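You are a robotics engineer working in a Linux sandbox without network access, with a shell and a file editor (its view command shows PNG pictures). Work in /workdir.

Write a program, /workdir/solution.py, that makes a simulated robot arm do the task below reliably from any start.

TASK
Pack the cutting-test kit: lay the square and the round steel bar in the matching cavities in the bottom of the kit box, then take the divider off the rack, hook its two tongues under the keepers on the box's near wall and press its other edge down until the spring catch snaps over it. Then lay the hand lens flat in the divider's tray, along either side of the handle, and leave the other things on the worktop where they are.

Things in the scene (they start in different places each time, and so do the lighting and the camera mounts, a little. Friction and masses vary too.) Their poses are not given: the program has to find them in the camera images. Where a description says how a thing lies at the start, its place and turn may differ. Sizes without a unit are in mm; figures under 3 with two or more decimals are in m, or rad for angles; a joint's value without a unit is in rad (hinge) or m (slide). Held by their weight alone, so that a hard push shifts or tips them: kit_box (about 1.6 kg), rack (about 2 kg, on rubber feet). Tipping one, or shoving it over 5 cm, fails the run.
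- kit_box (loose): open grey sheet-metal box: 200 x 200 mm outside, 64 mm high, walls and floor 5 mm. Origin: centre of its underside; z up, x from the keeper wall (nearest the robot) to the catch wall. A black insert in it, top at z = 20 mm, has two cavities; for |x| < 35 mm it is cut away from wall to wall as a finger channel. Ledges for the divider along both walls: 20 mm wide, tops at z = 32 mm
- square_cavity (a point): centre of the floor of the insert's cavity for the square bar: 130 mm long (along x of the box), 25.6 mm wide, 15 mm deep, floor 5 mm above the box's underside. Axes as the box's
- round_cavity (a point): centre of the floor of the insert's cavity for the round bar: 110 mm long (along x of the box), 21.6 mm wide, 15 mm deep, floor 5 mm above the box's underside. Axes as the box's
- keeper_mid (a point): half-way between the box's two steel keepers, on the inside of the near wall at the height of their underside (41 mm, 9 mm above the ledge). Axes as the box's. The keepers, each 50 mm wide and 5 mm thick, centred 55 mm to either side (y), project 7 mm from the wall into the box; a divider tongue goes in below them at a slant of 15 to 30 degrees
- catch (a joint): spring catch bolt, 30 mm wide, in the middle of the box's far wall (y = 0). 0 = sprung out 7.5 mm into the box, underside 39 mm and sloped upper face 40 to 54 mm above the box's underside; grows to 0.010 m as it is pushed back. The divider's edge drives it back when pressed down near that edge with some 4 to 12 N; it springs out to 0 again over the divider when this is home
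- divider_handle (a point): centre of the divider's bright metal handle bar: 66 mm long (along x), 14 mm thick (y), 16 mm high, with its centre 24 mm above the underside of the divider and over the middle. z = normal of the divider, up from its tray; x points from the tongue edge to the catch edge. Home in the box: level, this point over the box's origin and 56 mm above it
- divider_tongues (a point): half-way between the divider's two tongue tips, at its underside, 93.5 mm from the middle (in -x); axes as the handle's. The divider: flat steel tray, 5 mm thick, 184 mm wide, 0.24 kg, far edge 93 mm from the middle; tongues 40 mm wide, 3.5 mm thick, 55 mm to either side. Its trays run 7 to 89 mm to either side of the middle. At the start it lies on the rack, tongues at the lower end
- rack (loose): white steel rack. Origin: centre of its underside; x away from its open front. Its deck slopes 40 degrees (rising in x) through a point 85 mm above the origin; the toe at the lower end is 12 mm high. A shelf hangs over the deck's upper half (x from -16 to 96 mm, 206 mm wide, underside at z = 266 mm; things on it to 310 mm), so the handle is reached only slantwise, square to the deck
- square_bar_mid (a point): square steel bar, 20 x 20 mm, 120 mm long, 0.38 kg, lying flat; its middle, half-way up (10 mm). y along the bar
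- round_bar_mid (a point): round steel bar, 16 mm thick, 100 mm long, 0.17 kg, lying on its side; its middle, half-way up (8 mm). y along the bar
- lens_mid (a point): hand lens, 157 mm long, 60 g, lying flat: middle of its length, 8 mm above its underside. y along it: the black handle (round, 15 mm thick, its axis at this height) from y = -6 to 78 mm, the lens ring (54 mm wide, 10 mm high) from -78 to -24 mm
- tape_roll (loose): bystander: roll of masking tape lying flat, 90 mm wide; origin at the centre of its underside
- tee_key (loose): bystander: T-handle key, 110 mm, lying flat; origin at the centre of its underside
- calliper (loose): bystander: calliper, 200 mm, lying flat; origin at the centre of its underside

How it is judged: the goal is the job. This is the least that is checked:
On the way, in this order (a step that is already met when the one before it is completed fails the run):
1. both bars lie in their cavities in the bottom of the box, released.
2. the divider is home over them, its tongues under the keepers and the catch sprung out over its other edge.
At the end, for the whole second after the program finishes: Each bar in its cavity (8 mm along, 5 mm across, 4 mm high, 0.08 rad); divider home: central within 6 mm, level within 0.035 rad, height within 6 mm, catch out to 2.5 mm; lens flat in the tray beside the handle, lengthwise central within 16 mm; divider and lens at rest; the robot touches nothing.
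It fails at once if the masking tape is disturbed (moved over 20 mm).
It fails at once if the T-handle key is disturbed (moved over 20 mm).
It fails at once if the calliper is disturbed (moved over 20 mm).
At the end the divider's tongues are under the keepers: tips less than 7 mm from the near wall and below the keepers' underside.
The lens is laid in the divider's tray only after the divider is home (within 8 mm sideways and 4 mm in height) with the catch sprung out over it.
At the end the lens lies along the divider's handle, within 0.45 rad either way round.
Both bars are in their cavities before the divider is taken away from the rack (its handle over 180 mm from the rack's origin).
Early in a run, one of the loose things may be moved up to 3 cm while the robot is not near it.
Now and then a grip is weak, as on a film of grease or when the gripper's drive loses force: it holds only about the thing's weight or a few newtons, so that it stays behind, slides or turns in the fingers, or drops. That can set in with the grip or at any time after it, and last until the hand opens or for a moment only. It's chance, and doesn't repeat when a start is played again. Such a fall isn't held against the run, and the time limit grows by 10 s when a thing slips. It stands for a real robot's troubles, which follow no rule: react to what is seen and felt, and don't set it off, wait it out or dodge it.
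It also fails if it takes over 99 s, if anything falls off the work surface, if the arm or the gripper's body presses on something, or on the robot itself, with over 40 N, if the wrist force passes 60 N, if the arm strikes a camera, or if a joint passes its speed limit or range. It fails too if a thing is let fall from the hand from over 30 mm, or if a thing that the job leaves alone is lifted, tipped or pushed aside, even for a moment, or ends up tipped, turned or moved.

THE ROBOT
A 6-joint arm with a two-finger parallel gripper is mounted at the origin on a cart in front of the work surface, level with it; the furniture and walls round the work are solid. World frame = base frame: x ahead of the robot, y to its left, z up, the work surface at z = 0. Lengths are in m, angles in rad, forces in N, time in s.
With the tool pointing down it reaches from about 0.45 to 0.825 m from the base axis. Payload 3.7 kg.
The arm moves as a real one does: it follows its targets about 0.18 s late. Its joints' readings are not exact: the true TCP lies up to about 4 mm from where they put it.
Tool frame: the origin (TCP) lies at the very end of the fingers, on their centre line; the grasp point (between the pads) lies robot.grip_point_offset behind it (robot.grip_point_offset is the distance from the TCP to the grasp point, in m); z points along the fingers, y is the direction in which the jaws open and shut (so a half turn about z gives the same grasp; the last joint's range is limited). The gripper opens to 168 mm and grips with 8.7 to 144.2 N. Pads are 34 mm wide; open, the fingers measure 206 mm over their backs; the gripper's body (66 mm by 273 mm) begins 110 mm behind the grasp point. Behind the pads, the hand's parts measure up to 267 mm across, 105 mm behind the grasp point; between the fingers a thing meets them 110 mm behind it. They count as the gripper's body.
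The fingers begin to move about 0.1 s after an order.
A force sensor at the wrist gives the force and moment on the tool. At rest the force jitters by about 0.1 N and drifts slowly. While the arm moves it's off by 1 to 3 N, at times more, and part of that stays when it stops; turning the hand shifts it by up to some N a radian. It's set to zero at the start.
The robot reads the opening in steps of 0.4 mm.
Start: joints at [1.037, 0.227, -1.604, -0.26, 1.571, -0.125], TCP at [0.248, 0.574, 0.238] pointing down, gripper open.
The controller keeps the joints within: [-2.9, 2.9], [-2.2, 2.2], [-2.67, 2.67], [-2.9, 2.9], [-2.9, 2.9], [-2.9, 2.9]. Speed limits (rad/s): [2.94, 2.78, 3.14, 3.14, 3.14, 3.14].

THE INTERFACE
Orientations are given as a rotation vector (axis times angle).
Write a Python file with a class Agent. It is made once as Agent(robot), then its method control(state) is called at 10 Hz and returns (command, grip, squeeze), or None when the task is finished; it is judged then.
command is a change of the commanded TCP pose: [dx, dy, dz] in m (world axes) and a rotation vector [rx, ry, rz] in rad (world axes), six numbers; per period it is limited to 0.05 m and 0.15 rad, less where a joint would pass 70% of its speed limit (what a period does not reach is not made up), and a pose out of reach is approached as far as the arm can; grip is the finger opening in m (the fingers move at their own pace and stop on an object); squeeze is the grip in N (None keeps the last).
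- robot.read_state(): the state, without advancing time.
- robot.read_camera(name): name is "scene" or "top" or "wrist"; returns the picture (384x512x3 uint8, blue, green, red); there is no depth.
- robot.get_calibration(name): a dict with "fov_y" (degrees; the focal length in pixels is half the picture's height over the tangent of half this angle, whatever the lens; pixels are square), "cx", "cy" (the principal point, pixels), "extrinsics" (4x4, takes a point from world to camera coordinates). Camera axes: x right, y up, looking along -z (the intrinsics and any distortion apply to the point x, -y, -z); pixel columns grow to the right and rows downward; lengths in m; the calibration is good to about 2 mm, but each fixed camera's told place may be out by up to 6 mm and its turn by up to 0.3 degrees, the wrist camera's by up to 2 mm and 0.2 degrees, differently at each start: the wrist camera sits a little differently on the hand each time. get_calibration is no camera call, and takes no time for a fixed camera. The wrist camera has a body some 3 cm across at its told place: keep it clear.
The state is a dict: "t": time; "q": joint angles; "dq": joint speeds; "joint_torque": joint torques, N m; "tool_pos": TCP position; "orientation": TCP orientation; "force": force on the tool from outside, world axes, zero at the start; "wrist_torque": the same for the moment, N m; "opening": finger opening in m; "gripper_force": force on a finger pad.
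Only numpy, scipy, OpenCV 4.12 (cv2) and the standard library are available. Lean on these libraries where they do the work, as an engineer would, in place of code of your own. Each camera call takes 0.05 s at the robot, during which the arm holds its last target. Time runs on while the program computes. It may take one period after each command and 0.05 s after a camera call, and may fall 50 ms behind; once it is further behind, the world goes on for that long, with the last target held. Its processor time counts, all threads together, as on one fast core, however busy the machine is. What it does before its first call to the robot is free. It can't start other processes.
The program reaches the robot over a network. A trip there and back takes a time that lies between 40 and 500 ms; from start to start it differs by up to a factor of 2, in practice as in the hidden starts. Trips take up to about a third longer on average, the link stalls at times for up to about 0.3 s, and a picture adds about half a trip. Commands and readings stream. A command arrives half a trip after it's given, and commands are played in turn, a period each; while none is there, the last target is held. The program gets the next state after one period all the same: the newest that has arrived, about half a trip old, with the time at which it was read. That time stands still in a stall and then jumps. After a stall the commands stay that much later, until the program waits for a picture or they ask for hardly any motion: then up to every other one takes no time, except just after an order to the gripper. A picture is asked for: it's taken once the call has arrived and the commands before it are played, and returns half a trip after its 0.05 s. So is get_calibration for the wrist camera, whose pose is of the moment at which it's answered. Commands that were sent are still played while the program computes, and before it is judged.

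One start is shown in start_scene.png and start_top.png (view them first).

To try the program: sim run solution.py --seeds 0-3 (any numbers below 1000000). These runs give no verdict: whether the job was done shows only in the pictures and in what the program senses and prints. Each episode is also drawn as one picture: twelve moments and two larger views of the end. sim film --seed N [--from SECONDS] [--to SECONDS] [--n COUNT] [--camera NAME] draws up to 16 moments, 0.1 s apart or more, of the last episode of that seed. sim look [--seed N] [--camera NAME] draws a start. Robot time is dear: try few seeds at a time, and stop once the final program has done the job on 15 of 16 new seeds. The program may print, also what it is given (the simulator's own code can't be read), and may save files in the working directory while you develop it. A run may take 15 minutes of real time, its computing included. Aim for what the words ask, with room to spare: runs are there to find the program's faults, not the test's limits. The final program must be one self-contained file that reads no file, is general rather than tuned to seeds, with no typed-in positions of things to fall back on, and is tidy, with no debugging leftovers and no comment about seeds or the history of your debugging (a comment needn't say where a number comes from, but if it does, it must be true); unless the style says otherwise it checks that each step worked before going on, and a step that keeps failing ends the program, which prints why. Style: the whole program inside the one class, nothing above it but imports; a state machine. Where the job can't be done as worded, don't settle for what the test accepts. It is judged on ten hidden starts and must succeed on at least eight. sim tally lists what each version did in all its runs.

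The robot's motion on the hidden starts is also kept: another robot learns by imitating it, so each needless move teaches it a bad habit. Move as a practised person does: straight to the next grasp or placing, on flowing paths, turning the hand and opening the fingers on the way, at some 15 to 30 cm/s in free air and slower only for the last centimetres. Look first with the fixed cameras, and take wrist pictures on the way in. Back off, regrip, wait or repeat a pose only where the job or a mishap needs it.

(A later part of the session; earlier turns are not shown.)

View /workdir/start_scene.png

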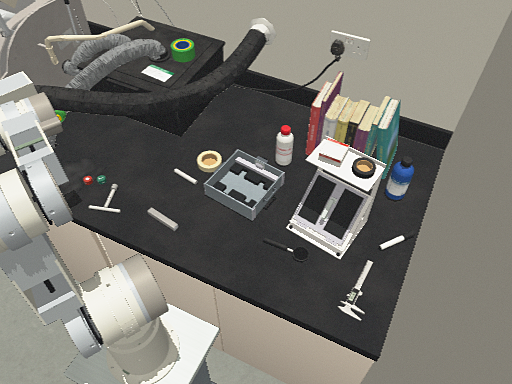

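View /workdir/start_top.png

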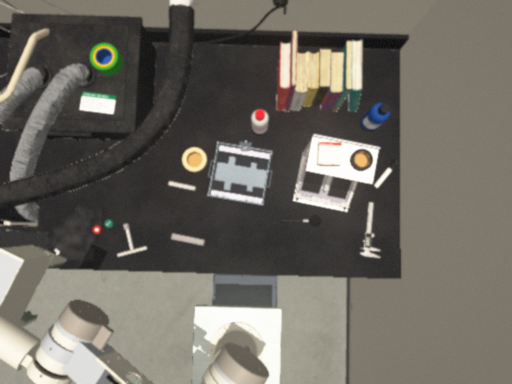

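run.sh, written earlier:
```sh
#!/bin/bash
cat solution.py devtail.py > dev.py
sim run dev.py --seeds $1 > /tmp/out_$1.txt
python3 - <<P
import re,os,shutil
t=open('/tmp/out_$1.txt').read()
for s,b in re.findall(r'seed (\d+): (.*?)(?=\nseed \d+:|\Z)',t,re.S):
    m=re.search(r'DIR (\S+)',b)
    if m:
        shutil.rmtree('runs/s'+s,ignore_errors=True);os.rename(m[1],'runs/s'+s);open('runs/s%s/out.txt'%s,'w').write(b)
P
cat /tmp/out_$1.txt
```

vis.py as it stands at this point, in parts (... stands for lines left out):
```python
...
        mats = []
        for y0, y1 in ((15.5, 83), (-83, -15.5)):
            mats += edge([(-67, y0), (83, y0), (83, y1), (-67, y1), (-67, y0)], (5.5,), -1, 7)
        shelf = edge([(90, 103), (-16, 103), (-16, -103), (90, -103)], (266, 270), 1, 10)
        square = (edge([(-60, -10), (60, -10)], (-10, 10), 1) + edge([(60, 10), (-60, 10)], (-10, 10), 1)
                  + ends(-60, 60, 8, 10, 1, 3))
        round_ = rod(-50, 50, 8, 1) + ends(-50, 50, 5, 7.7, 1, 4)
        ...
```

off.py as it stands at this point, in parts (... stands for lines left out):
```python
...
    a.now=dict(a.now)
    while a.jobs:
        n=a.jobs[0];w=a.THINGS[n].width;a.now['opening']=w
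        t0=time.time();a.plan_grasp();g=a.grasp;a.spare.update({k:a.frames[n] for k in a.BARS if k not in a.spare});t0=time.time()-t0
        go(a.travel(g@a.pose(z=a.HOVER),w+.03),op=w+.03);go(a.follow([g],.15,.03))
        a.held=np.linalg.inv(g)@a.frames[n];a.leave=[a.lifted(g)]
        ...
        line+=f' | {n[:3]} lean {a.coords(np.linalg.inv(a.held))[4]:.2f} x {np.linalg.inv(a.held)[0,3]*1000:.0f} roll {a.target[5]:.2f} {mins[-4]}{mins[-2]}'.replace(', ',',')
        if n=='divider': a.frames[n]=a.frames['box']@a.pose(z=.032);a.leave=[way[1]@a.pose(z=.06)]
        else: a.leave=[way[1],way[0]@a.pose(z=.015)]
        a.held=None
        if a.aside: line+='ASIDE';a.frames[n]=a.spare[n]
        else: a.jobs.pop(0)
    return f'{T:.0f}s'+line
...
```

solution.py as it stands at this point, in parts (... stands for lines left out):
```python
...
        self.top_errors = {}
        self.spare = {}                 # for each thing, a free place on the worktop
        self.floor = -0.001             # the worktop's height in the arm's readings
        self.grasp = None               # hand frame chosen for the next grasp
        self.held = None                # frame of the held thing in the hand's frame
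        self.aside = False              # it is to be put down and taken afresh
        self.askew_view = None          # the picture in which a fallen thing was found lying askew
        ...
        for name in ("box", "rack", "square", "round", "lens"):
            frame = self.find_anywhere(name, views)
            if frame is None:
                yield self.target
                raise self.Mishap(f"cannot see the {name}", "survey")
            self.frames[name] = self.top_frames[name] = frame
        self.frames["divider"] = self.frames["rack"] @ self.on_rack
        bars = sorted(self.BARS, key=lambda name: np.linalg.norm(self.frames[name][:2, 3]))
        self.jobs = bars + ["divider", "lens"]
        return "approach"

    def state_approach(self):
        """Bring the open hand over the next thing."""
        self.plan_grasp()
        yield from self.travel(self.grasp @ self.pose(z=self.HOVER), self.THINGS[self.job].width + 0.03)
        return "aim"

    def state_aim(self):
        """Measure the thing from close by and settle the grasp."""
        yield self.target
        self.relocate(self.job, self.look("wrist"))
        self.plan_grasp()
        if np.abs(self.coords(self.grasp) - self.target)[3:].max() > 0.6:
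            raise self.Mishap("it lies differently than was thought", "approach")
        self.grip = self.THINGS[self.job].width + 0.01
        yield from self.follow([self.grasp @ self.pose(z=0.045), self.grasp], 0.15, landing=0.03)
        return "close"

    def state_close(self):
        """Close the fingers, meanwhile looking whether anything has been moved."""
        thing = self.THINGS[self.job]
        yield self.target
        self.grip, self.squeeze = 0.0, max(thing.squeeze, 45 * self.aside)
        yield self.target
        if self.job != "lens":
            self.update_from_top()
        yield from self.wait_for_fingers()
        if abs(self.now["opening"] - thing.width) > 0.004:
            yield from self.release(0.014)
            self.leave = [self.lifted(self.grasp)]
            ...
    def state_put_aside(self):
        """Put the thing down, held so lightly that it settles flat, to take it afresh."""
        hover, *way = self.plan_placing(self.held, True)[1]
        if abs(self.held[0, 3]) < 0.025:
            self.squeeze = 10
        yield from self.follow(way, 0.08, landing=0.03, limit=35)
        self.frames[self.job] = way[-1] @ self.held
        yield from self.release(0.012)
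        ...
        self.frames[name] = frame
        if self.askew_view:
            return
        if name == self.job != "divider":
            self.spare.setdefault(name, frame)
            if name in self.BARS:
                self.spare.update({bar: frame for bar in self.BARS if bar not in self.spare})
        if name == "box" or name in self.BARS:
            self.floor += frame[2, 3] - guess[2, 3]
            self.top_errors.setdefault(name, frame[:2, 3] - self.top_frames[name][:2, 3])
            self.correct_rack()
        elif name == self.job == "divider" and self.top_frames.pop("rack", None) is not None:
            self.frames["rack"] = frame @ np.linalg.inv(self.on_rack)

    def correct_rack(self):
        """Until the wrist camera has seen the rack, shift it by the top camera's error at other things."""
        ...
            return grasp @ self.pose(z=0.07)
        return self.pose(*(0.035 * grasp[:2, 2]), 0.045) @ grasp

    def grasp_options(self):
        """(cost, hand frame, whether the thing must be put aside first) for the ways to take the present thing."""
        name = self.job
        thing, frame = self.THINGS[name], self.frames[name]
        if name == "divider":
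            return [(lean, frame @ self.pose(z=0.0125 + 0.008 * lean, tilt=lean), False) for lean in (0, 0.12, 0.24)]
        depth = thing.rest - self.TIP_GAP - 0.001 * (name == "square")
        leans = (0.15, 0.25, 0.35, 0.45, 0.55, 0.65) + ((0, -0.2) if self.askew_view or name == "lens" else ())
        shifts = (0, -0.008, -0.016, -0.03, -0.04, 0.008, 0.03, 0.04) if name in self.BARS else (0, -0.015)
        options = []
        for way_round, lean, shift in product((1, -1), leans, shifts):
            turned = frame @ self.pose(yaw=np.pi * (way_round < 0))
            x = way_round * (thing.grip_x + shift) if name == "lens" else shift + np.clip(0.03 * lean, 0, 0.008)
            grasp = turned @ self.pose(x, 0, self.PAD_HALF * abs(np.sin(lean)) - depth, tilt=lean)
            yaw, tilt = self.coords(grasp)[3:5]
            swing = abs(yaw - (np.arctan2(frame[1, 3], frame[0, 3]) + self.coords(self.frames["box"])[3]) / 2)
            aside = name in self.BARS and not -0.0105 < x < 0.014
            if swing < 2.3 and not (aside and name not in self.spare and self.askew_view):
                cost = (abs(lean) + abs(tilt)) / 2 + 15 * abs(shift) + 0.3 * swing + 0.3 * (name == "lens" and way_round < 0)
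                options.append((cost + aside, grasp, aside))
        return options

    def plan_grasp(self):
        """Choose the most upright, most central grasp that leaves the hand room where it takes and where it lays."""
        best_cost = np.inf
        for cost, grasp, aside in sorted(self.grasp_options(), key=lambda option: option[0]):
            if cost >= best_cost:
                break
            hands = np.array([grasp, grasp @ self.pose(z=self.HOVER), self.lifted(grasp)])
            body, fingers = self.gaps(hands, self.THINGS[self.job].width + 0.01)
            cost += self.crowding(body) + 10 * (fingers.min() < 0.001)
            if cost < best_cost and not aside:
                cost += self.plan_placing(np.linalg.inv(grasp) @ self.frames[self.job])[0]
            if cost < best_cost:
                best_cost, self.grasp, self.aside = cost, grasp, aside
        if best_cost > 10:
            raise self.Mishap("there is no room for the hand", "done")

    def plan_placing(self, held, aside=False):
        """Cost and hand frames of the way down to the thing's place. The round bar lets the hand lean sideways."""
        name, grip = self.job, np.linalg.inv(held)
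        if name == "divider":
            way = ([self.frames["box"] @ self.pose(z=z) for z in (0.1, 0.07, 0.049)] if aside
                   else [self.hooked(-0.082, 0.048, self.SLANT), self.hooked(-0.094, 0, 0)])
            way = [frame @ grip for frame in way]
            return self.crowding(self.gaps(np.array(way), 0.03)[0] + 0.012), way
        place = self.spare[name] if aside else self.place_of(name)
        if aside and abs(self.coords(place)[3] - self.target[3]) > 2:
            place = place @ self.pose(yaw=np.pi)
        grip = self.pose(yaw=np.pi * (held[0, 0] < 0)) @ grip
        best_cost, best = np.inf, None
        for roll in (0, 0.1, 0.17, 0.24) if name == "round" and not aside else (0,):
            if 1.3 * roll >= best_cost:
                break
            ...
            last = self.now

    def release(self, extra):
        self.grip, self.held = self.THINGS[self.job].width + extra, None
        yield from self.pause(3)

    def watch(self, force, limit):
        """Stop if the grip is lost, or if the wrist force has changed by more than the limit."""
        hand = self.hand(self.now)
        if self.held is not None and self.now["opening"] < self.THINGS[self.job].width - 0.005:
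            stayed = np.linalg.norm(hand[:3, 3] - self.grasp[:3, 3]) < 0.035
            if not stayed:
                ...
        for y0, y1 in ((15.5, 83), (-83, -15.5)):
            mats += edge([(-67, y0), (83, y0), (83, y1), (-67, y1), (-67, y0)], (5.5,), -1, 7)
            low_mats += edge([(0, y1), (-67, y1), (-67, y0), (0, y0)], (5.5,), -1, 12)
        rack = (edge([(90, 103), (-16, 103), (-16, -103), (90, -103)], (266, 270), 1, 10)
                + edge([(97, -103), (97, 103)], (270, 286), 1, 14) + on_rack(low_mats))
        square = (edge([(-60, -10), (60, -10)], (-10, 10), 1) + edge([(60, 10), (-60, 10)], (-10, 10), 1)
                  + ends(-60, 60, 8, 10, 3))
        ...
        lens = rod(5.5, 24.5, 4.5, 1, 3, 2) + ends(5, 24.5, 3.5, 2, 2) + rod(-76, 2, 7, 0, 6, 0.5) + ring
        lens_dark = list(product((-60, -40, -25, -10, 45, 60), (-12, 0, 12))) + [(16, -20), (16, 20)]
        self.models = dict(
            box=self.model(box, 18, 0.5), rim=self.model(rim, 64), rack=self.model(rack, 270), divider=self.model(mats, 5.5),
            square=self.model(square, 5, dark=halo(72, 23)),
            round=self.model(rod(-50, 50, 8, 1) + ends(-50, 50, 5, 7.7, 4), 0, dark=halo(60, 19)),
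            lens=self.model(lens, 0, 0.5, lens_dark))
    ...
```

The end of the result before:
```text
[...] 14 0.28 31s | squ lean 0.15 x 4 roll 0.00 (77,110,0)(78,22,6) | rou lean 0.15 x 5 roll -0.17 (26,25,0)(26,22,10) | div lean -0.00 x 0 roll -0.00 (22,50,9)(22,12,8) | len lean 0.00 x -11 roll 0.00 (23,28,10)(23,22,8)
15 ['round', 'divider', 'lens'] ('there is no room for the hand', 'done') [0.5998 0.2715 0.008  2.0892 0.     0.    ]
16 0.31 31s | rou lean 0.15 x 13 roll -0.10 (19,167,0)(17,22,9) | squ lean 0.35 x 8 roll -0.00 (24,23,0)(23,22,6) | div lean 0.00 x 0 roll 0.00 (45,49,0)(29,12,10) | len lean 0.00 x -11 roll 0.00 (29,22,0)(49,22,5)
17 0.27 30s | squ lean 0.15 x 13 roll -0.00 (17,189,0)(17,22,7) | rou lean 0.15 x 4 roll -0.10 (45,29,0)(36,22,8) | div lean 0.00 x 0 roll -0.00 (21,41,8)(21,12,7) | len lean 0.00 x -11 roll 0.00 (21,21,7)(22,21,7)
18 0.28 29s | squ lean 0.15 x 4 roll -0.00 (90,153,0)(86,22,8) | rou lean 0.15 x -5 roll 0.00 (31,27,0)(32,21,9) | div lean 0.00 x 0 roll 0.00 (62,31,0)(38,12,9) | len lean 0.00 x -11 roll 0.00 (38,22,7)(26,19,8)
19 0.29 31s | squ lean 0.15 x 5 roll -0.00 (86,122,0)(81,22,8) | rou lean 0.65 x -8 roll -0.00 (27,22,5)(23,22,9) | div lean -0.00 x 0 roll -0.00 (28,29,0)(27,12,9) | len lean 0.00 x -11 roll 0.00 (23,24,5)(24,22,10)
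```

```bash
cd /workdir; cat > ed.py <<'E'
class Ed:
    def __init__(s,f='solution.py'): s.f=f;s.s=open(f).read()
    def sub(s,a,b,new):
        i=s.s.index(a);j=s.s.index(b,i);s.s=s.s[:i]+new+s.s[j:]
    def rep(s,a,b,n=1):
        assert s.s.count(a)==n,(a,s.s.count(a));s.s=s.s.replace(a,b)
    def save(s): open(s.f,'w').write(s.s)
E
python3 - <<'E'
from ed import Ed
e=Ed()
e.sub("    def grasp_options","    def plan_placing",'''    def grasp_options(self):
        """The ways to take the present thing: (cost, hand frame, width, whether it must be put aside first)."""
        name = self.job
        thing, frame = self.THINGS[name], self.frames[name]
        if name == "divider":
            return [(lean, frame @ self.pose(z=0.0125 + 0.008 * lean, tilt=lean), thing.width, False) for lean in (0, 0.12, 0.24)]
        depth = thing.rest - self.TIP_GAP - 0.001 * (name == "square")
        leans = (0, 0.15, 0.25, 0.35, 0.45, 0.55, 0.65) + ((-0.2,) if self.askew_view else ())
        shifts = (0, -0.015) if name == "lens" else (0, -0.008, -0.016, 0.008) + ((-0.035, 0.035) if self.askew_view else ())
        ways = list(product((0, 2), leans, shifts))
        if name in self.spare and name in self.BARS and abs(frame[2, 0]) < 0.05:
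            ways += product((1, -1), leans, (0,))
        heading = (np.arctan2(frame[1, 3], frame[0, 3]) + self.coords(self.frames["box"])[3]) / 2
        options = []
        for quarters, lean, shift in ways:
            by_ends = quarters % 2 == 1
            x = (1 - quarters) * (thing.grip_x + shift) if name == "lens" else shift + np.clip(0.03 * lean, 0, 0.008)
            grasp = frame @ self.pose(yaw=quarters * np.pi / 2) @ self.pose(x, 0, self.PAD_HALF * abs(np.sin(lean)) - depth, tilt=lean)
            yaw, tilt = self.coords(grasp)[3:5]
            aside = by_ends or name in self.BARS and not -0.0105 < x < 0.014
            if abs(yaw - heading) < 2.3 and (name in self.spare or not aside):
                # Leaning a little puts the camera over the middle of a bar, where it sees both ends sharply.
                cost = abs(lean - 0.1 * (name != "lens")) + 0.3 * abs(tilt - lean) + 15 * abs(shift) + 0.3 * abs(yaw - heading)
                options.append((cost + 1.2 * aside, grasp, 2 * thing.half[0] if by_ends else thing.width, aside))
        return options

    def plan_grasp(self):
        """Choose the most upright, most central grasp that leaves the hand room where it takes and where it lays."""
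        best_cost = np.inf
        for cost, grasp, width, aside in sorted(self.grasp_options(), key=lambda option: option[0]):
            if cost >= best_cost:
                break
            body, fingers = self.gaps(np.array([grasp, grasp @ self.pose(z=self.HOVER), self.lifted(grasp)]), width + 0.01)
            cost += self.crowding(body) + 10 * (fingers.min() < 0.001)
            if cost < best_cost and not aside:
                cost += self.plan_placing(np.linalg.inv(grasp) @ self.frames[self.job])[0]
            if cost < best_cost:
                best_cost, self.grasp, self.width, self.aside = cost, grasp, width, aside
        if best_cost > 10:
            raise self.Mishap("there is no room for the hand", "done")

''')
e.sub("        place = self.spare[name] if aside","        best_cost, best = np.inf, None\n        for roll",'''        place = self.spare[name] if aside else self.place_of(name)
        heading = self.target[3] if aside else self.coords(place)[3]
        if np.cos(self.coords(place @ grip)[3] - heading) < 0:
            grip = self.pose(yaw=np.pi) @ grip
''')
e.rep("self.THINGS[self.job].width + 0.03","self.width + 0.03")
e.rep("self.THINGS[self.job].width + 0.01","self.width + 0.01")
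e.rep("self.THINGS[self.job].width + extra","self.width + extra")
e.rep("self.THINGS[self.job].width - 0.005","self.width - 0.005")
e.rep('''        thing = self.THINGS[self.job]
        yield self.target
        self.grip, self.squeeze = 0.0, max(thing.squeeze, 45 * self.aside)''','''        yield self.target
        self.grip, self.squeeze = 0.0, self.THINGS[self.job].squeeze''')
e.rep('self.now["opening"] - thing.width','self.now["opening"] - self.width')
e.rep("        self.grasp = None               # hand frame chosen for the next grasp\n","        self.grasp = self.width = None  # hand frame chosen for the grasp, and the thing's width in it\n")
e.sub('''        if name == self.job != "divider":''','''        if name == "box" or name in''','''        if name == self.job != "divider":
            self.spare.setdefault(name, frame)
''')
e.rep('''        self.jobs = bars + ["divider", "lens"]
''','''        self.jobs = bars + ["divider", "lens"]
        near, far = (self.frames[name] for name in bars)
        self.spare[bars[1]] = self.pose(*0.6 * (near - far)[:2, 3]) @ far
''')
e.rep('''        place = self.spare[name] if aside else self.place_of(name)
''','''        place = self.spare[name].copy() if aside else self.place_of(name)
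        if aside:
            place[2, 3] = self.floor + self.THINGS[name].rest
''')
e.rep('''            self.frames["rack"] = frame @ np.linalg.inv(self.on_rack)
''','''            x, y, _, yaw, *_ = self.coords(frame @ np.linalg.inv(self.on_rack))
            self.frames["rack"] = self.fit([view], self.models["shelf"], self.pose(x, y, self.floor, yaw),
                                           (0.003, 0.003, 0.001, 0, 0, 0.01), (12, 6, 3))[1]
''')
e.rep('''        rack = (edge([(90, 103), (-16, 103), (-16, -103), (90, -103)], (266, 270), 1, 10)
                + edge([(97, -103), (97, 103)], (270, 286), 1, 14) + on_rack(low_mats))''','''        shelf = edge([(90, 103), (-16, 103), (-16, -103), (90, -103)], (266, 270), 1, 10)
        rack = shelf + edge([(97, -103), (97, 103)], (270, 286), 1, 14) + on_rack(low_mats)''')
e.rep("rack=self.model(rack, 270), divider","rack=self.model(rack, 270),\n            shelf=self.model(shelf, 270), divider")
e.rep("        if abs(self.held[0, 3]) < 0.025:\n            self.squeeze = 10\n","        self.squeeze = 12\n")
e.save()
e=Ed('off.py');e.rep(";a.spare.update({k:a.frames[n] for k in a.BARS if k not in a.spare})",";w=a.width;a.now['opening']=w");e.rep("a.frames[n]=a.spare[n]","a.frames[n]=way[-1]@held");e.rep("        a.held=None\n","        held=a.held;a.held=None\n");e.save()
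E
python3 off.py | cut -c1-190; ./run.sh 15
```

```text
(array([[ 1.0369,  0.2272, -1.6043, -0.2596,  1.5708, -0.1251]]), array([[0.1314, 0.3755, 0.5516]])) [ 1.0369  0.2272 -1.6042 -0.2595  1.5708 -0.1251]
0 0.38 31s | rou lean 0.15 x 4 roll -0.10 (67,200,0)(33,22,12) | squ lean 0.15 x 5 roll 0.00 (25,26,0)(38,22,8) | div lean -0.00 x 0 roll -0.00 (34,50,0)(29,12,9) | len lean 0.00 x -11 roll 
1 0.32 30s | squ lean 0.15 x 4 roll 0.00 (80,140,0)(63,22,7) | rou lean 0.35 x 8 roll 0.00 (63,20,0)(27,22,9) | div lean -0.00 x 0 roll 0.00 (32,31,0)(32,12,9) | len lean 0.00 x -11 roll 0.0
2 0.31 30s | rou lean 0.15 x 4 roll -0.00 (26,78,0)(22,22,8) | squ lean 0.35 x 8 roll 0.00 (25,22,6)(24,22,8) | div lean -0.00 x -0 roll 0.00 (53,33,0)(39,12,7) | len lean 0.00 x -11 roll 0.
3 0.29 31s | squ lean 0.15 x -5 roll 0.00 (49,156,1)(49,22,5) | rou lean 0.35 x 8 roll -0.00 (33,30,0)(31,22,7) | div lean 0.00 x 0 roll 0.00 (44,30,0)(39,12,9) | len lean 0.00 x -11 roll 0.
4 0.32 31s | squ lean 0.15 x 5 roll -0.00 (60,141,0)(59,22,8) | rou lean 0.35 x 8 roll -0.00 (26,26,0)(25,22,9) | div lean -0.00 x 0 roll -0.00 (42,29,0)(38,12,12) | len lean 0.00 x -11 roll
5 0.32 30s | rou lean 0.15 x 5 roll -0.00 (57,207,0)(49,22,8) | squ lean 0.15 x -5 roll -0.00 (22,23,0)(22,22,8) | div lean -0.00 x 0 roll -0.00 (62,46,0)(41,12,11) | len lean 0.00 x -11 rol
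6 0.36 31s | rou lean 0.15 x 4 roll -0.00 (51,208,0)(25,22,10) | squ lean 0.45 x 8 roll 0.00 (23,22,5)(24,22,7) | div lean -0.00 x 0 roll -0.00 (45,35,0)(38,12,11) | len lean 0.00 x -11 roll
7 0.34 31s | squ lean 0.15 x 5 roll -0.00 (88,105,0)(88,22,7) | rou lean 0.35 x 8 roll 0.00 (28,21,0)(27,22,12) | div lean -0.00 x -0 roll -0.00 (52,28,0)(39,12,7) | len lean 0.00 x -11 roll
8 0.35 31s | squ lean 0.15 x 5 roll 0.00 (84,22,1)(56,20,10) | rou lean 0.15 x 4 roll 0.00 (26,24,1)(25,22,12) | div lean -0.00 x 0 roll -0.00 (32,37,0)(39,12,7) | len lean 0.00 x -11 roll 0
9 0.34 31s | rou lean 0.55 x 8 roll -0.00 (41,132,1)(31,22,6) | squ lean 0.35 x 8 roll 0.00 (22,22,8)(25,22,6) | div lean 0.00 x 0 roll 0.00 (25,32,0)(2,12,10) | len lean 0.00 x -11 roll 0.0
10 0.31 33s | squ lean 0.15 x -4 roll 0.00 (92,185,1)(38,22,6) | rou lean 0.45 x 8 roll 0.00 (29,22,7)(28,22,7) | div lean 0.00 x 0 roll -0.00 (46,36,0)(28,12,8) | len lean 0.00 x -11 roll 0
11 0.35 31s | squ lean 0.15 x 5 roll -0.00 (54,146,1)(53,22,8) | rou lean 0.15 x 4 roll 0.00 (54,25,1)(29,22,10) | div lean 0.00 x -0 roll 0.00 (30,30,0)(39,12,8) | len lean 0.00 x -11 roll 
12 0.33 31s | rou lean 0.15 x 4 roll -0.00 (75,58,0)(60,22,8) | squ lean 0.65 x -8 roll -0.00 (31,22,6)(26,22,7) | div lean -0.00 x 0 roll 0.00 (31,46,0)(39,12,8) | len lean 0.00 x -11 roll 
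13 0.32 30s | rou lean 0.15 x 4 roll 0.00 (45,115,0)(41,22,10) | squ lean 0.15 x 4 roll -0.00 (52,22,12)(52,22,11) | div lean 0.00 x 0 roll -0.00 (63,34,0)(39,12,9) | len lean 0.00 x -11 rol
14 0.32 31s | squ lean 0.15 x 4 roll 0.00 (77,110,0)(78,22,8) | rou lean 0.15 x 5 roll -0.17 (26,25,1)(26,22,11) | div lean -0.00 x 0 roll -0.00 (22,50,10)(22,12,8) | len lean 0.00 x -11 rol
15 0.34 37s | squ lean 0.15 x -4 roll -0.00 (94,128,1)(86,21,9) | rou lean 0.35 x 0 roll 0.00 (58,21,8)(32,46,0)ASIDE | rou lean 0.15 x -4 roll 0.00 (33,78,0)(33,22,9) | div lean 0.00 x 0 ro
16 0.38 32s | rou lean 0.00 x -0 roll -0.10 (49,166,0)(36,22,9) | squ lean 0.35 x 8 roll -0.00 (24,24,1)(23,22,7) | div lean 0.00 x 0 roll 0.00 (45,49,0)(29,12,12) | len lean 0.00 x -11 roll
17 0.37 30s | squ lean 0.00 x -0 roll 0.00 (53,188,0)(42,22,8) | rou lean 0.15 x 4 roll -0.10 (45,28,1)(36,22,9) | div lean 0.00 x 0 roll -0.00 (21,41,9)(21,12,8) | len lean 0.00 x -11 roll 
18 0.38 29s | squ lean 0.15 x 4 roll -0.00 (90,153,1)(86,22,9) | rou lean 0.15 x -5 roll 0.00 (31,27,0)(32,21,11) | div lean 0.00 x 0 roll 0.00 (62,31,0)(38,12,10) | len lean 0.00 x -11 roll
19 0.33 31s | squ lean 0.15 x 5 roll -0.00 (86,122,0)(81,22,9) | rou lean 0.65 x -8 roll -0.00 (27,22,5)(23,22,9) | div lean -0.00 x 0 roll -0.00 (28,29,0)(27,12,10) | len lean 0.00 x -11 ro
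seed 15: ran (51.66 s, 0.55 s of it while the program computed)
  peaks (forces smoothed over 0.04 s; joint_speed as a share of its limit): {'wrist_N': 10.99, 'joint_speed': 0.44}
  printed:
    DIR runs/219420964_2095
       fit 2 [] 0.83 [ 0.0006  0.002   0.0012 -0.0006 -0.0003  0.001 ] d [ 0.0006  0.002   0.0012 -0.0006 -0.0003  0.001 ]
    0.0 approach ['square'] [ 0.249   0.572   0.2372  1.1502 -0.0004  0.0001] cpu 0.40
    3.9 aim ['square'] [ 0.3862  0.3023  0.0758 -1.239   0.15    0.    ] cpu 0.00
       fit 3 ['square'] 1.00 [0.3874 0.2911 0.009  1.906  0.     0.    ] d [-0.      0.      0.      0.0034  0.      0.    ]
       fit 3 ['square'] 0.60 [0.3759 0.3241 0.0091 1.9068 0.     0.    ] d [-0.      0.0002  0.0001  0.0042  0.      0.    ]
    5.3 close ['square'] [ 0.3889  0.2868  0.0056 -1.2355  0.15    0.    ] cpu 0.00
       fit 4 ['box'] 0.99 [ 0.5248  0.04    0.     -0.1345  0.      0.    ] d [-0.0008 -0.0008  0.      0.0013  0.      0.    ]
       fit 4 ['rack'] 0.91 [ 0.6209 -0.298   0.     -0.3467  0.      0.    ] d [ 0.0001  0.0007  0.     -0.0079  0.      0.    ]
    5.8 carry ['square'] [ 0.3888  0.2872  0.0085 -1.2355  0.15    0.    ] cpu 0.12
    8.1 lay ['square'] [ 0.5349  0.0811  0.0955 -0.1345  0.15    0.    ] cpu 0.00
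       fit 5 ['square'] 0.90 [ 0.5309  0.0834  0.0994  2.9991 -0.0011  0.0006] d [-0.0018  0.0001 -0.     -0.0001  0.0004 -0.    ]
       fit 5 ['square'] 0.90 [0.5309 0.0834 0.0989 2.999  0.0055 0.0006] d [-0.0018  0.     -0.0005 -0.0001  0.007  -0.    ]
       fit 5 ['square'] 0.93 [ 0.5302  0.0834  0.0978  2.9997 -0.1154  0.0006] d [-0.0002  0.0001 -0.0012  0.0004  0.036  -0.0001]
       fit 5 ['square'] 0.79 [0.5302 0.0836 0.0997 2.9992 0.1431 0.0006] d [-0.0017 -0.     -0.      0.0002 -0.0055  0.0001]
       fit 5 ['square'] 0.81 [ 0.5306  0.0833  0.0967  2.9997 -0.3009  0.0005] d [ 0.0008  0.0002 -0.0017  0.0004  0.0505 -0.0002]
       fit 5 ['square'] 0.76 [0.531  0.0835 0.1007 2.9997 0.3244 0.0005] d [-0.003  -0.0001  0.001   0.0007 -0.0241  0.0002]
       fit 5 ['square'] 0.85 [ 0.5351  0.0822  0.0981  2.9988 -0.5832  0.0001] d [-0.0023  0.0007 -0.0019 -0.0007  0.0183 -0.0002]
       fit 5 ['square'] 0.84 [0.5345 0.0831 0.1007 3.0005 0.5414 0.0001] d [-0.0068 -0.0001  0.003   0.0014 -0.0571  0.0004]
       fit 5 ['square'] 0.93 [ 0.5309  0.0834  0.0938  2.9992 -0.0177  0.0006] d [-0.0009 -0.      0.0003  0.     -0.0163  0.    ]
       fit 5 ['square'] 1.00 [ 0.5302  0.0835  0.0929  2.9992 -0.1571  0.0005] d [ 0.0006  0.0001 -0.0001 -0.0001 -0.0057 -0.0001]
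       fit 5 ['square'] 0.90 [0.5302 0.0835 0.0949 2.9997 0.1253 0.0006] d [-0.0007 -0.      0.0009  0.0006 -0.0232  0.0001]
       fit 5 ['square'] 0.96 [ 0.5308  0.0834  0.0907  2.9995 -0.3052  0.0006] d [ 0.0016  0.0001 -0.0015  0.0001  0.0462 -0.0001]
       fit 5 ['square'] 0.86 [0.531  0.0835 0.0957 3.     0.3181 0.0005] d [-0.0018 -0.0001  0.0015  0.001  -0.0304  0.0003]
       fit 5 ['square'] 0.67 [ 0.535   0.0824  0.0918  2.9992 -0.5727  0.0004] d [-0.0012  0.0004 -0.0016 -0.0003  0.0288 -0.0001]
       fit 5 ['square'] 0.65 [0.5349 0.0833 0.0942 3.0003 0.5552 0.0003] d [-0.0067 -0.0004  0.0022  0.0013 -0.0433  0.0004]
       fit 5 ['box'] 0.89 [ 0.521   0.0364 -0.002  -0.1342  0.      0.    ] d [-0.0007  0.0009 -0.001   0.0002  0.      0.    ]
       fit 5 ['box'] 0.47 [ 0.5255  0.0695 -0.0017 -0.134   0.      0.    ] d [-0.0007 -0.0032 -0.0007  0.0005  0.      0.    ]
       fit 6 ['box'] 0.94 [ 0.522   0.0352 -0.0033 -0.1336  0.      0.    ] d [ 0.0011 -0.001  -0.0014  0.0006  0.      0.    ]
       fit 6 ['square'] 0.98 [0.5315 0.0772 0.0116 3.0109 0.     0.    ] d [-0.0038 -0.0009 -0.0001  0.003   0.      0.    ]
    10.4 approach ['round'] [ 0.5311  0.0774  0.0136 -0.1342  0.15    0.    ] cpu 0.13
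    12.7 aim ['round'] [0.5859 0.2635 0.0746 0.518  0.35   0.    ] cpu 0.00
       fit 7 ['round'] 1.00 [0.5968 0.2643 0.0065 2.0883 0.     0.    ] d [ 0.0002  0.0011  0.0004 -0.0005  0.      0.    ]
       fit 7 ['round'] 0.53 [0.5809 0.292  0.006  2.0909 0.     0.    ] d [-0.0004  0.0011  0.      0.0521  0.      0.    ]
    14.2 close ['round'] [0.6033 0.268  0.0057 0.5175 0.25   0.    ] cpu 0.00
       fit 8 ['box'] 0.94 [ 0.5248  0.0404  0.     -0.1367  0.      0.    ] d [-0.      0.0004  0.     -0.0023  0.      0.    ]
       fit 8 ['rack'] 0.86 [ 0.6207 -0.2983  0.     -0.3424  0.      0.    ] d [ 0.      0.0003  0.     -0.0036  0.      0.    ]
    14.8 carry ['round'] [0.6029 0.2677 0.0084 0.5175 0.25   0.    ] cpu 0.00
    15.3 s: round: it has slipped out of the fingers
    15.3 approach ['round'] [0.5819 0.2661 0.0578 0.5176 0.25   0.    ] cpu 0.04
    15.8 aim ['round'] [0.5883 0.2594 0.0735 0.5175 0.25   0.    ] cpu 0.00
       fit 9 ['round'] 1.00 [0.5973 0.2648 0.0067 2.1005 0.     0.    ] d [ 0.0002 -0.0007  0.0002  0.0122  0.      0.    ]
       fit 9 ['round'] 0.53 [0.581  0.2927 0.0065 2.0947 0.     0.    ] d [ 0.     -0.0004 -0.      0.0064  0.      0.    ]
    17.2 close ['round'] [0.6038 0.2686 0.0059 0.5297 0.25   0.    ] cpu 0.00
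       fit 10 ['box'] 0.94 [ 0.5248  0.0403  0.     -0.1361  0.      0.    ] d [-0.      0.0003  0.     -0.0016  0.      0.    ]
       fit 10 ['rack'] 0.93 [ 0.621  -0.298   0.     -0.3468  0.      0.    ] d [ 0.0002  0.0007  0.     -0.008   0.      0.    ]
    17.8 carry ['round'] [0.6033 0.2683 0.0087 0.5297 0.25   0.    ] cpu 0.00
    19.2 put_aside ['round'] [0.4793 0.2903 0.0872 0.518  0.25   0.    ] cpu 0.00
    21.1 approach ['round'] [0.4793 0.2903 0.0099 0.518  0.25   0.    ] cpu 0.09
    23.1 aim ['round'] [ 0.4698  0.2917  0.0745 -1.0528  0.15   -0.    ] cpu 0.00
       fit 11 ['round'] 1.00 [0.4731 0.2884 0.007  2.0889 0.     0.    ] d [-0.0011 -0.0011  0.0003  0.0001  0.      0.    ]
       fit 11 ['round'] 0.60 [0.4577 0.3154 0.0067 2.0888 0.     0.    ] d [ 0.      0.0014 -0.      0.      0.     -0.    ]
    24.5 close ['round'] [ 0.4753  0.2845  0.0046 -1.0527  0.15   -0.    ] cpu 0.00
       fit 12 ['box'] 0.96 [ 0.5249  0.0405  0.     -0.1355  0.      0.    ] d [-0.      0.0005  0.     -0.001   0.      0.    ]
       fit 12 ['rack'] 0.90 [ 0.6209 -0.2979  0.     -0.3467  0.      0.    ] d [ 0.0001  0.0008  0.     -0.0079  0.      0.    ]
    25.0 carry ['round'] [ 0.4751  0.2848  0.0076 -1.0527  0.15   -0.    ] cpu 0.07
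    27.2 lay ['round'] [ 0.5209 -0.007   0.0912 -0.1336  0.15    0.    ] cpu 0.00
       fit 13 ['round'] 0.77 [ 0.5153 -0.0031  0.0944  3.0008 -0.0017  0.0002] d [ 0.0009 -0.0005 -0.      0.0003  0.0002 -0.    ]
       fit 13 ['round'] 0.75 [ 0.5211 -0.0041  0.0941  3.0007 -0.0005  0.0002] d [-0.005  -0.0003 -0.0004  0.0002  0.0014 -0.    ]
       fit 13 ['round'] 0.73 [ 0.5207 -0.0037  0.0942  3.0019 -0.1367  0.0003] d [-0.0037 -0.0006 -0.0004  0.0013  0.0151 -0.0001]
       fit 13 ['round'] 0.82 [ 0.515  -0.0032  0.0948  3.0006  0.1502  0.0002] d [ 0.0003 -0.0003 -0.0002  0.0001  0.002   0.    ]
       fit 13 ['round'] 0.75 [ 0.5219 -0.0033  0.0946  3.0022 -0.3388  0.0007] d [-0.0038 -0.0012 -0.0003  0.0015  0.0131 -0.0001]
       fit 13 ['round'] 0.77 [ 0.5155 -0.0033  0.0953  3.0006  0.3535  0.0002] d [-0.0012 -0.0003 -0.0002  0.0001  0.0053  0.    ]
       fit 13 ['round'] 0.69 [ 0.5205 -0.0032  0.0927  3.0022 -0.5787  0.0009] d [-0.0001 -0.0011 -0.0011  0.0013  0.0232 -0.0002]
       fit 13 ['round'] 0.73 [ 0.5185 -0.004   0.0949  3.0005  0.5789  0.0002] d [-0.0054 -0.      0.0008  0.0001 -0.0192  0.    ]
       fit 13 ['round'] 0.71 [ 0.5209 -0.0043  0.0883  3.0007 -0.0029  0.0002] d [-0.004  -0.0001 -0.0002  0.0002 -0.0011 -0.    ]
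       fit 13 ['round'] 0.72 [ 0.5206 -0.0037  0.088   3.0012 -0.1424  0.0002] d [-0.0027 -0.0007 -0.0005  0.0007  0.0094 -0.0001]
       fit 13 ['round'] 0.79 [ 0.5206 -0.0041  0.0884  3.0007  0.1506  0.0002] d [-0.0044 -0.0002 -0.      0.0002  0.0024  0.    ]
       fit 13 ['round'] 0.63 [ 0.5216 -0.0037  0.0879  3.0018 -0.334   0.0005] d [-0.0024 -0.0007 -0.0007  0.0011  0.0179 -0.0001]
       fit 13 ['round'] 0.77 [ 0.5152 -0.0035  0.0898  3.0004  0.351   0.0002] d [ 0.     -0.     -0.0002 -0.0001  0.0028  0.    ]
       fit 13 ['round'] 0.80 [ 0.5206 -0.003   0.0869  3.002  -0.5909  0.0008] d [ 0.0006 -0.0013 -0.0005  0.0011  0.0109 -0.0002]
       fit 13 ['round'] 0.77 [ 0.5182 -0.0042  0.0894  3.0003  0.5814  0.0003] d [-0.0042  0.0002  0.0006 -0.0001 -0.0168  0.    ]
       fit 13 ['box'] 0.92 [ 0.5207  0.0366 -0.0032 -0.1334  0.      0.    ] d [ 0.001   0.0012 -0.0022  0.0002  0.      0.    ]
       fit 13 ['box'] 0.44 [ 0.5244  0.0652 -0.0009 -0.1334  0.      0.    ] d [-0.0016  0.      0.      0.0002  0.      0.    ]
       fit 14 ['box'] 1.00 [ 0.5216  0.0357 -0.0029 -0.1332  0.      0.    ] d [ 0.001  -0.0007  0.0003  0.0003  0.      0.    ]
       fit 14 ['round'] 0.68 [ 0.5199 -0.0065  0.0101  3.0082  0.      0.    ] d [-0.0039  0.0001 -0.     -0.0003  0.      0.    ]
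    29.3 approach ['divider'] [ 0.5196 -0.0056  0.0112 -0.1334  0.15    0.    ] cpu 0.02
    31.7 aim ['divider'] [ 0.5647 -0.2855  0.1424 -0.3388  0.6981  0.    ] cpu 0.00
       fit 15 ['divider'] 1.00 [ 0.6176 -0.297   0.0802 -0.3292  0.6943  0.0018] d [-0.0013 -0.0008  0.0003  0.0074 -0.0038  0.008 ]
       fit 15 ['divider'] 0.71 [ 0.6509 -0.3084  0.1094 -0.3321  0.6986  0.0019] d [ 0.0019 -0.0005 -0.      0.0052  0.0005  0.0063]
       fit 15 ['shelf'] 1.00 [ 0.6217 -0.3025 -0.0028 -0.3295  0.      0.    ] d [ 0.0029 -0.004   0.0004 -0.0014  0.      0.    ]
    33.1 close ['divider'] [ 0.61   -0.2945  0.0898 -0.3292  0.6943  0.0018] cpu 0.00
       fit 16 ['box'] 0.95 [ 0.5248  0.0405  0.     -0.1353  0.      0.    ] d [-0.      0.0005  0.     -0.0008  0.      0.    ]
    33.7 carry ['divider'] [ 0.6082 -0.2939  0.0921 -0.3292  0.6943  0.0018] cpu 0.08
    35.9 hook ['divider'] [ 0.5246  0.0353  0.1179 -0.1332  0.3142  0.    ] cpu 0.00
       fit 17 ['divider'] 1.00 [ 0.5291  0.0326  0.1067 -0.1357  0.3159  0.0002] d [ 0.0001  0.     -0.0005 -0.0004 -0.001   0.0002]
       fit 18 ['rim'] 0.15 [ 0.5216  0.0357 -0.003  -0.1331  0.      0.    ] d [ 0.     -0.     -0.0001  0.      0.      0.    ]
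       fit 18 ['divider'] 1.00 [ 0.5199  0.036   0.0594 -0.1331  0.2989 -0.0009] d [-0.      0.      0.     -0.     -0.0008 -0.0002]
    37.9 press ['divider'] [ 0.5146  0.0366  0.0687 -0.1327  0.2816 -0.0003] cpu 0.01
       fit 19 ['rim'] 1.00 [ 0.5213  0.0356 -0.0034 -0.133   0.      0.    ] d [-0.0003 -0.0002 -0.0004  0.0001  0.      0.    ]
       fit 19 ['divider'] 1.00 [ 0.5216  0.036   0.0298 -0.1322 -0.0112  0.0017] d [ 0.0002  0.0004  0.0012  0.0008 -0.0112  0.0017]
       fit 19 ['divider'] 1.00 [ 0.5216  0.036   0.0298 -0.1322 -0.0107  0.0025] d [ 0.0006  0.0004 -0.0045  0.0008 -0.0707  0.0025]
       fit 19 ['divider'] 0.52 [ 0.5214  0.0361  0.0307 -0.1328  0.0199  0.0012] d [ 0.0001  0.0005 -0.0092  0.0002 -0.1001  0.0012]
       catch -0.0010000000000000009
    40.6 approach ['lens'] [ 0.5212  0.0357  0.0464 -0.1327 -0.0262 -0.    ] cpu 0.02
    42.9 aim ['lens'] [ 0.4494 -0.2154  0.073  -1.2581  0.      0.    ] cpu 0.00
       fit 20 ['lens'] 0.85 [ 0.4516 -0.2207  0.0048 -1.2509  0.      0.    ] d [-0.0003  0.0005 -0.      0.0072  0.      0.    ]
       fit 20 ['lens'] 0.40 [ 0.4431 -0.1895  0.0048 -1.3001  0.      0.    ] d [ 0.0024 -0.0004  0.      0.008   0.      0.    ]
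    44.4 close ['lens'] [ 0.4482 -0.2102 -0.0002 -1.2509  0.      0.    ] cpu 0.00
    44.9 carry ['lens'] [ 0.4482 -0.2102  0.0028 -1.2509  0.      0.    ] cpu 0.10
    47.1 lay ['lens'] [ 0.5187  0.0844  0.0981 -0.133   0.      0.    ] cpu 0.00
       fit 21 ['lens'] 0.88 [ 0.5302  0.0802  0.1034 -0.1442  0.0022 -0.0005] d [ 0.001  -0.0001 -0.     -0.0023  0.0008  0.    ]
       fit 21 ['lens'] 0.86 [ 0.5302  0.0802  0.1022 -0.1436  0.0503 -0.0007] d [ 0.001  -0.0001 -0.0012 -0.0017  0.0489 -0.0001]
       fit 21 ['lens'] 0.84 [ 0.5305  0.0802  0.1023 -0.1432  0.0922 -0.0002] d [ 0.0005 -0.0001 -0.0029 -0.0013 -0.0591  0.0002]
       fit 21 ['lens'] 0.78 [ 0.53    0.0802  0.1029 -0.1448 -0.0543 -0.0011] d [ 0.0012 -0.0001  0.0013 -0.0029  0.0944 -0.0001]
       fit 21 ['lens'] 0.60 [ 0.5314  0.0801  0.1022 -0.1414  0.3322 -0.0006] d [ 0.     -0.     -0.0055  0.0003 -0.0191  0.    ]
       fit 21 ['lens'] 0.66 [ 0.529   0.0803  0.1006 -0.1421 -0.2709 -0.0005] d [ 0.0011 -0.0002  0.0013 -0.      0.0778  0.0001]
       fit 21 ['lens'] 0.31 [ 0.529   0.0808  0.1074 -0.1408  0.5938 -0.001 ] d [-0.0016  0.0004 -0.0022  0.0006 -0.0076  0.0001]
       fit 21 ['lens'] 0.61 [ 0.5284  0.0801  0.0973 -0.1433 -0.5505 -0.0013] d [ 0.0026 -0.0004  0.0013 -0.0009  0.0481 -0.0001]
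       fit 21 ['lens'] 0.85 [ 0.53    0.0802  0.1013 -0.1441  0.0562 -0.0006] d [ 0.0008 -0.0001  0.0039 -0.0022  0.0549 -0.0001]
       fit 21 ['lens'] 0.84 [ 0.5303  0.0802  0.1016 -0.1435  0.0946 -0.0001] d [ 0.0011 -0.0001  0.0024 -0.0016 -0.0567  0.0002]
       fit 21 ['lens'] 0.73 [ 0.5296  0.0803  0.101  -0.1445 -0.0297 -0.0009] d [ 0.0002 -0.0001  0.0053 -0.0026  0.1189  0.    ]
       fit 21 ['lens'] 0.62 [ 0.5307  0.0801  0.1    -0.1417  0.3054 -0.0005] d [ 0.0006 -0.     -0.0016  0.0001 -0.0459  0.0001]
       fit 21 ['lens'] 0.64 [ 0.5277  0.0803  0.0962 -0.1419 -0.2375 -0.0004] d [-0.0006 -0.0003  0.0024  0.0001  0.1111  0.0001]
       fit 21 ['lens'] 0.53 [ 0.5328  0.08    0.1012 -0.1415  0.6756 -0.0006] d [ 0.0015  0.0001 -0.0046  0.      0.0742  0.0001]
       fit 21 ['lens'] 0.62 [ 0.5269  0.0803  0.0921 -0.1433 -0.5661 -0.0012] d [ 0.0009 -0.0004  0.001  -0.0009  0.0325 -0.    ]
       fit 21 ['divider'] 1.00 [ 0.5211  0.0352  0.0278 -0.1335 -0.008  -0.0015] d [-0.0004 -0.0008 -0.002  -0.0013  0.0032 -0.0032]
       fit 21 ['divider'] 0.70 [ 0.4894  0.0402  0.0301 -0.1348 -0.0121  0.0018] d [-0.     -0.0001 -0.0001 -0.0026 -0.0009  0.0001]
       fit 22 ['lens'] 0.80 [ 0.5308  0.083   0.042  -0.1365 -0.0021  0.    ] d [ 0.0011  0.0003 -0.0001 -0.0035 -0.0021  0.    ]
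    49.0 next [] [ 0.5187  0.0844  0.0408 -0.133   0.      0.    ] cpu 0.01
    50.3 s: the kit is packed
    50.3 done [] [ 0.5187  0.0844  0.1031 -0.133   0.      0.    ] cpu 0.00
seed 15 drawn, picture: /workdir/pics/film_30_15.png
1 run
```

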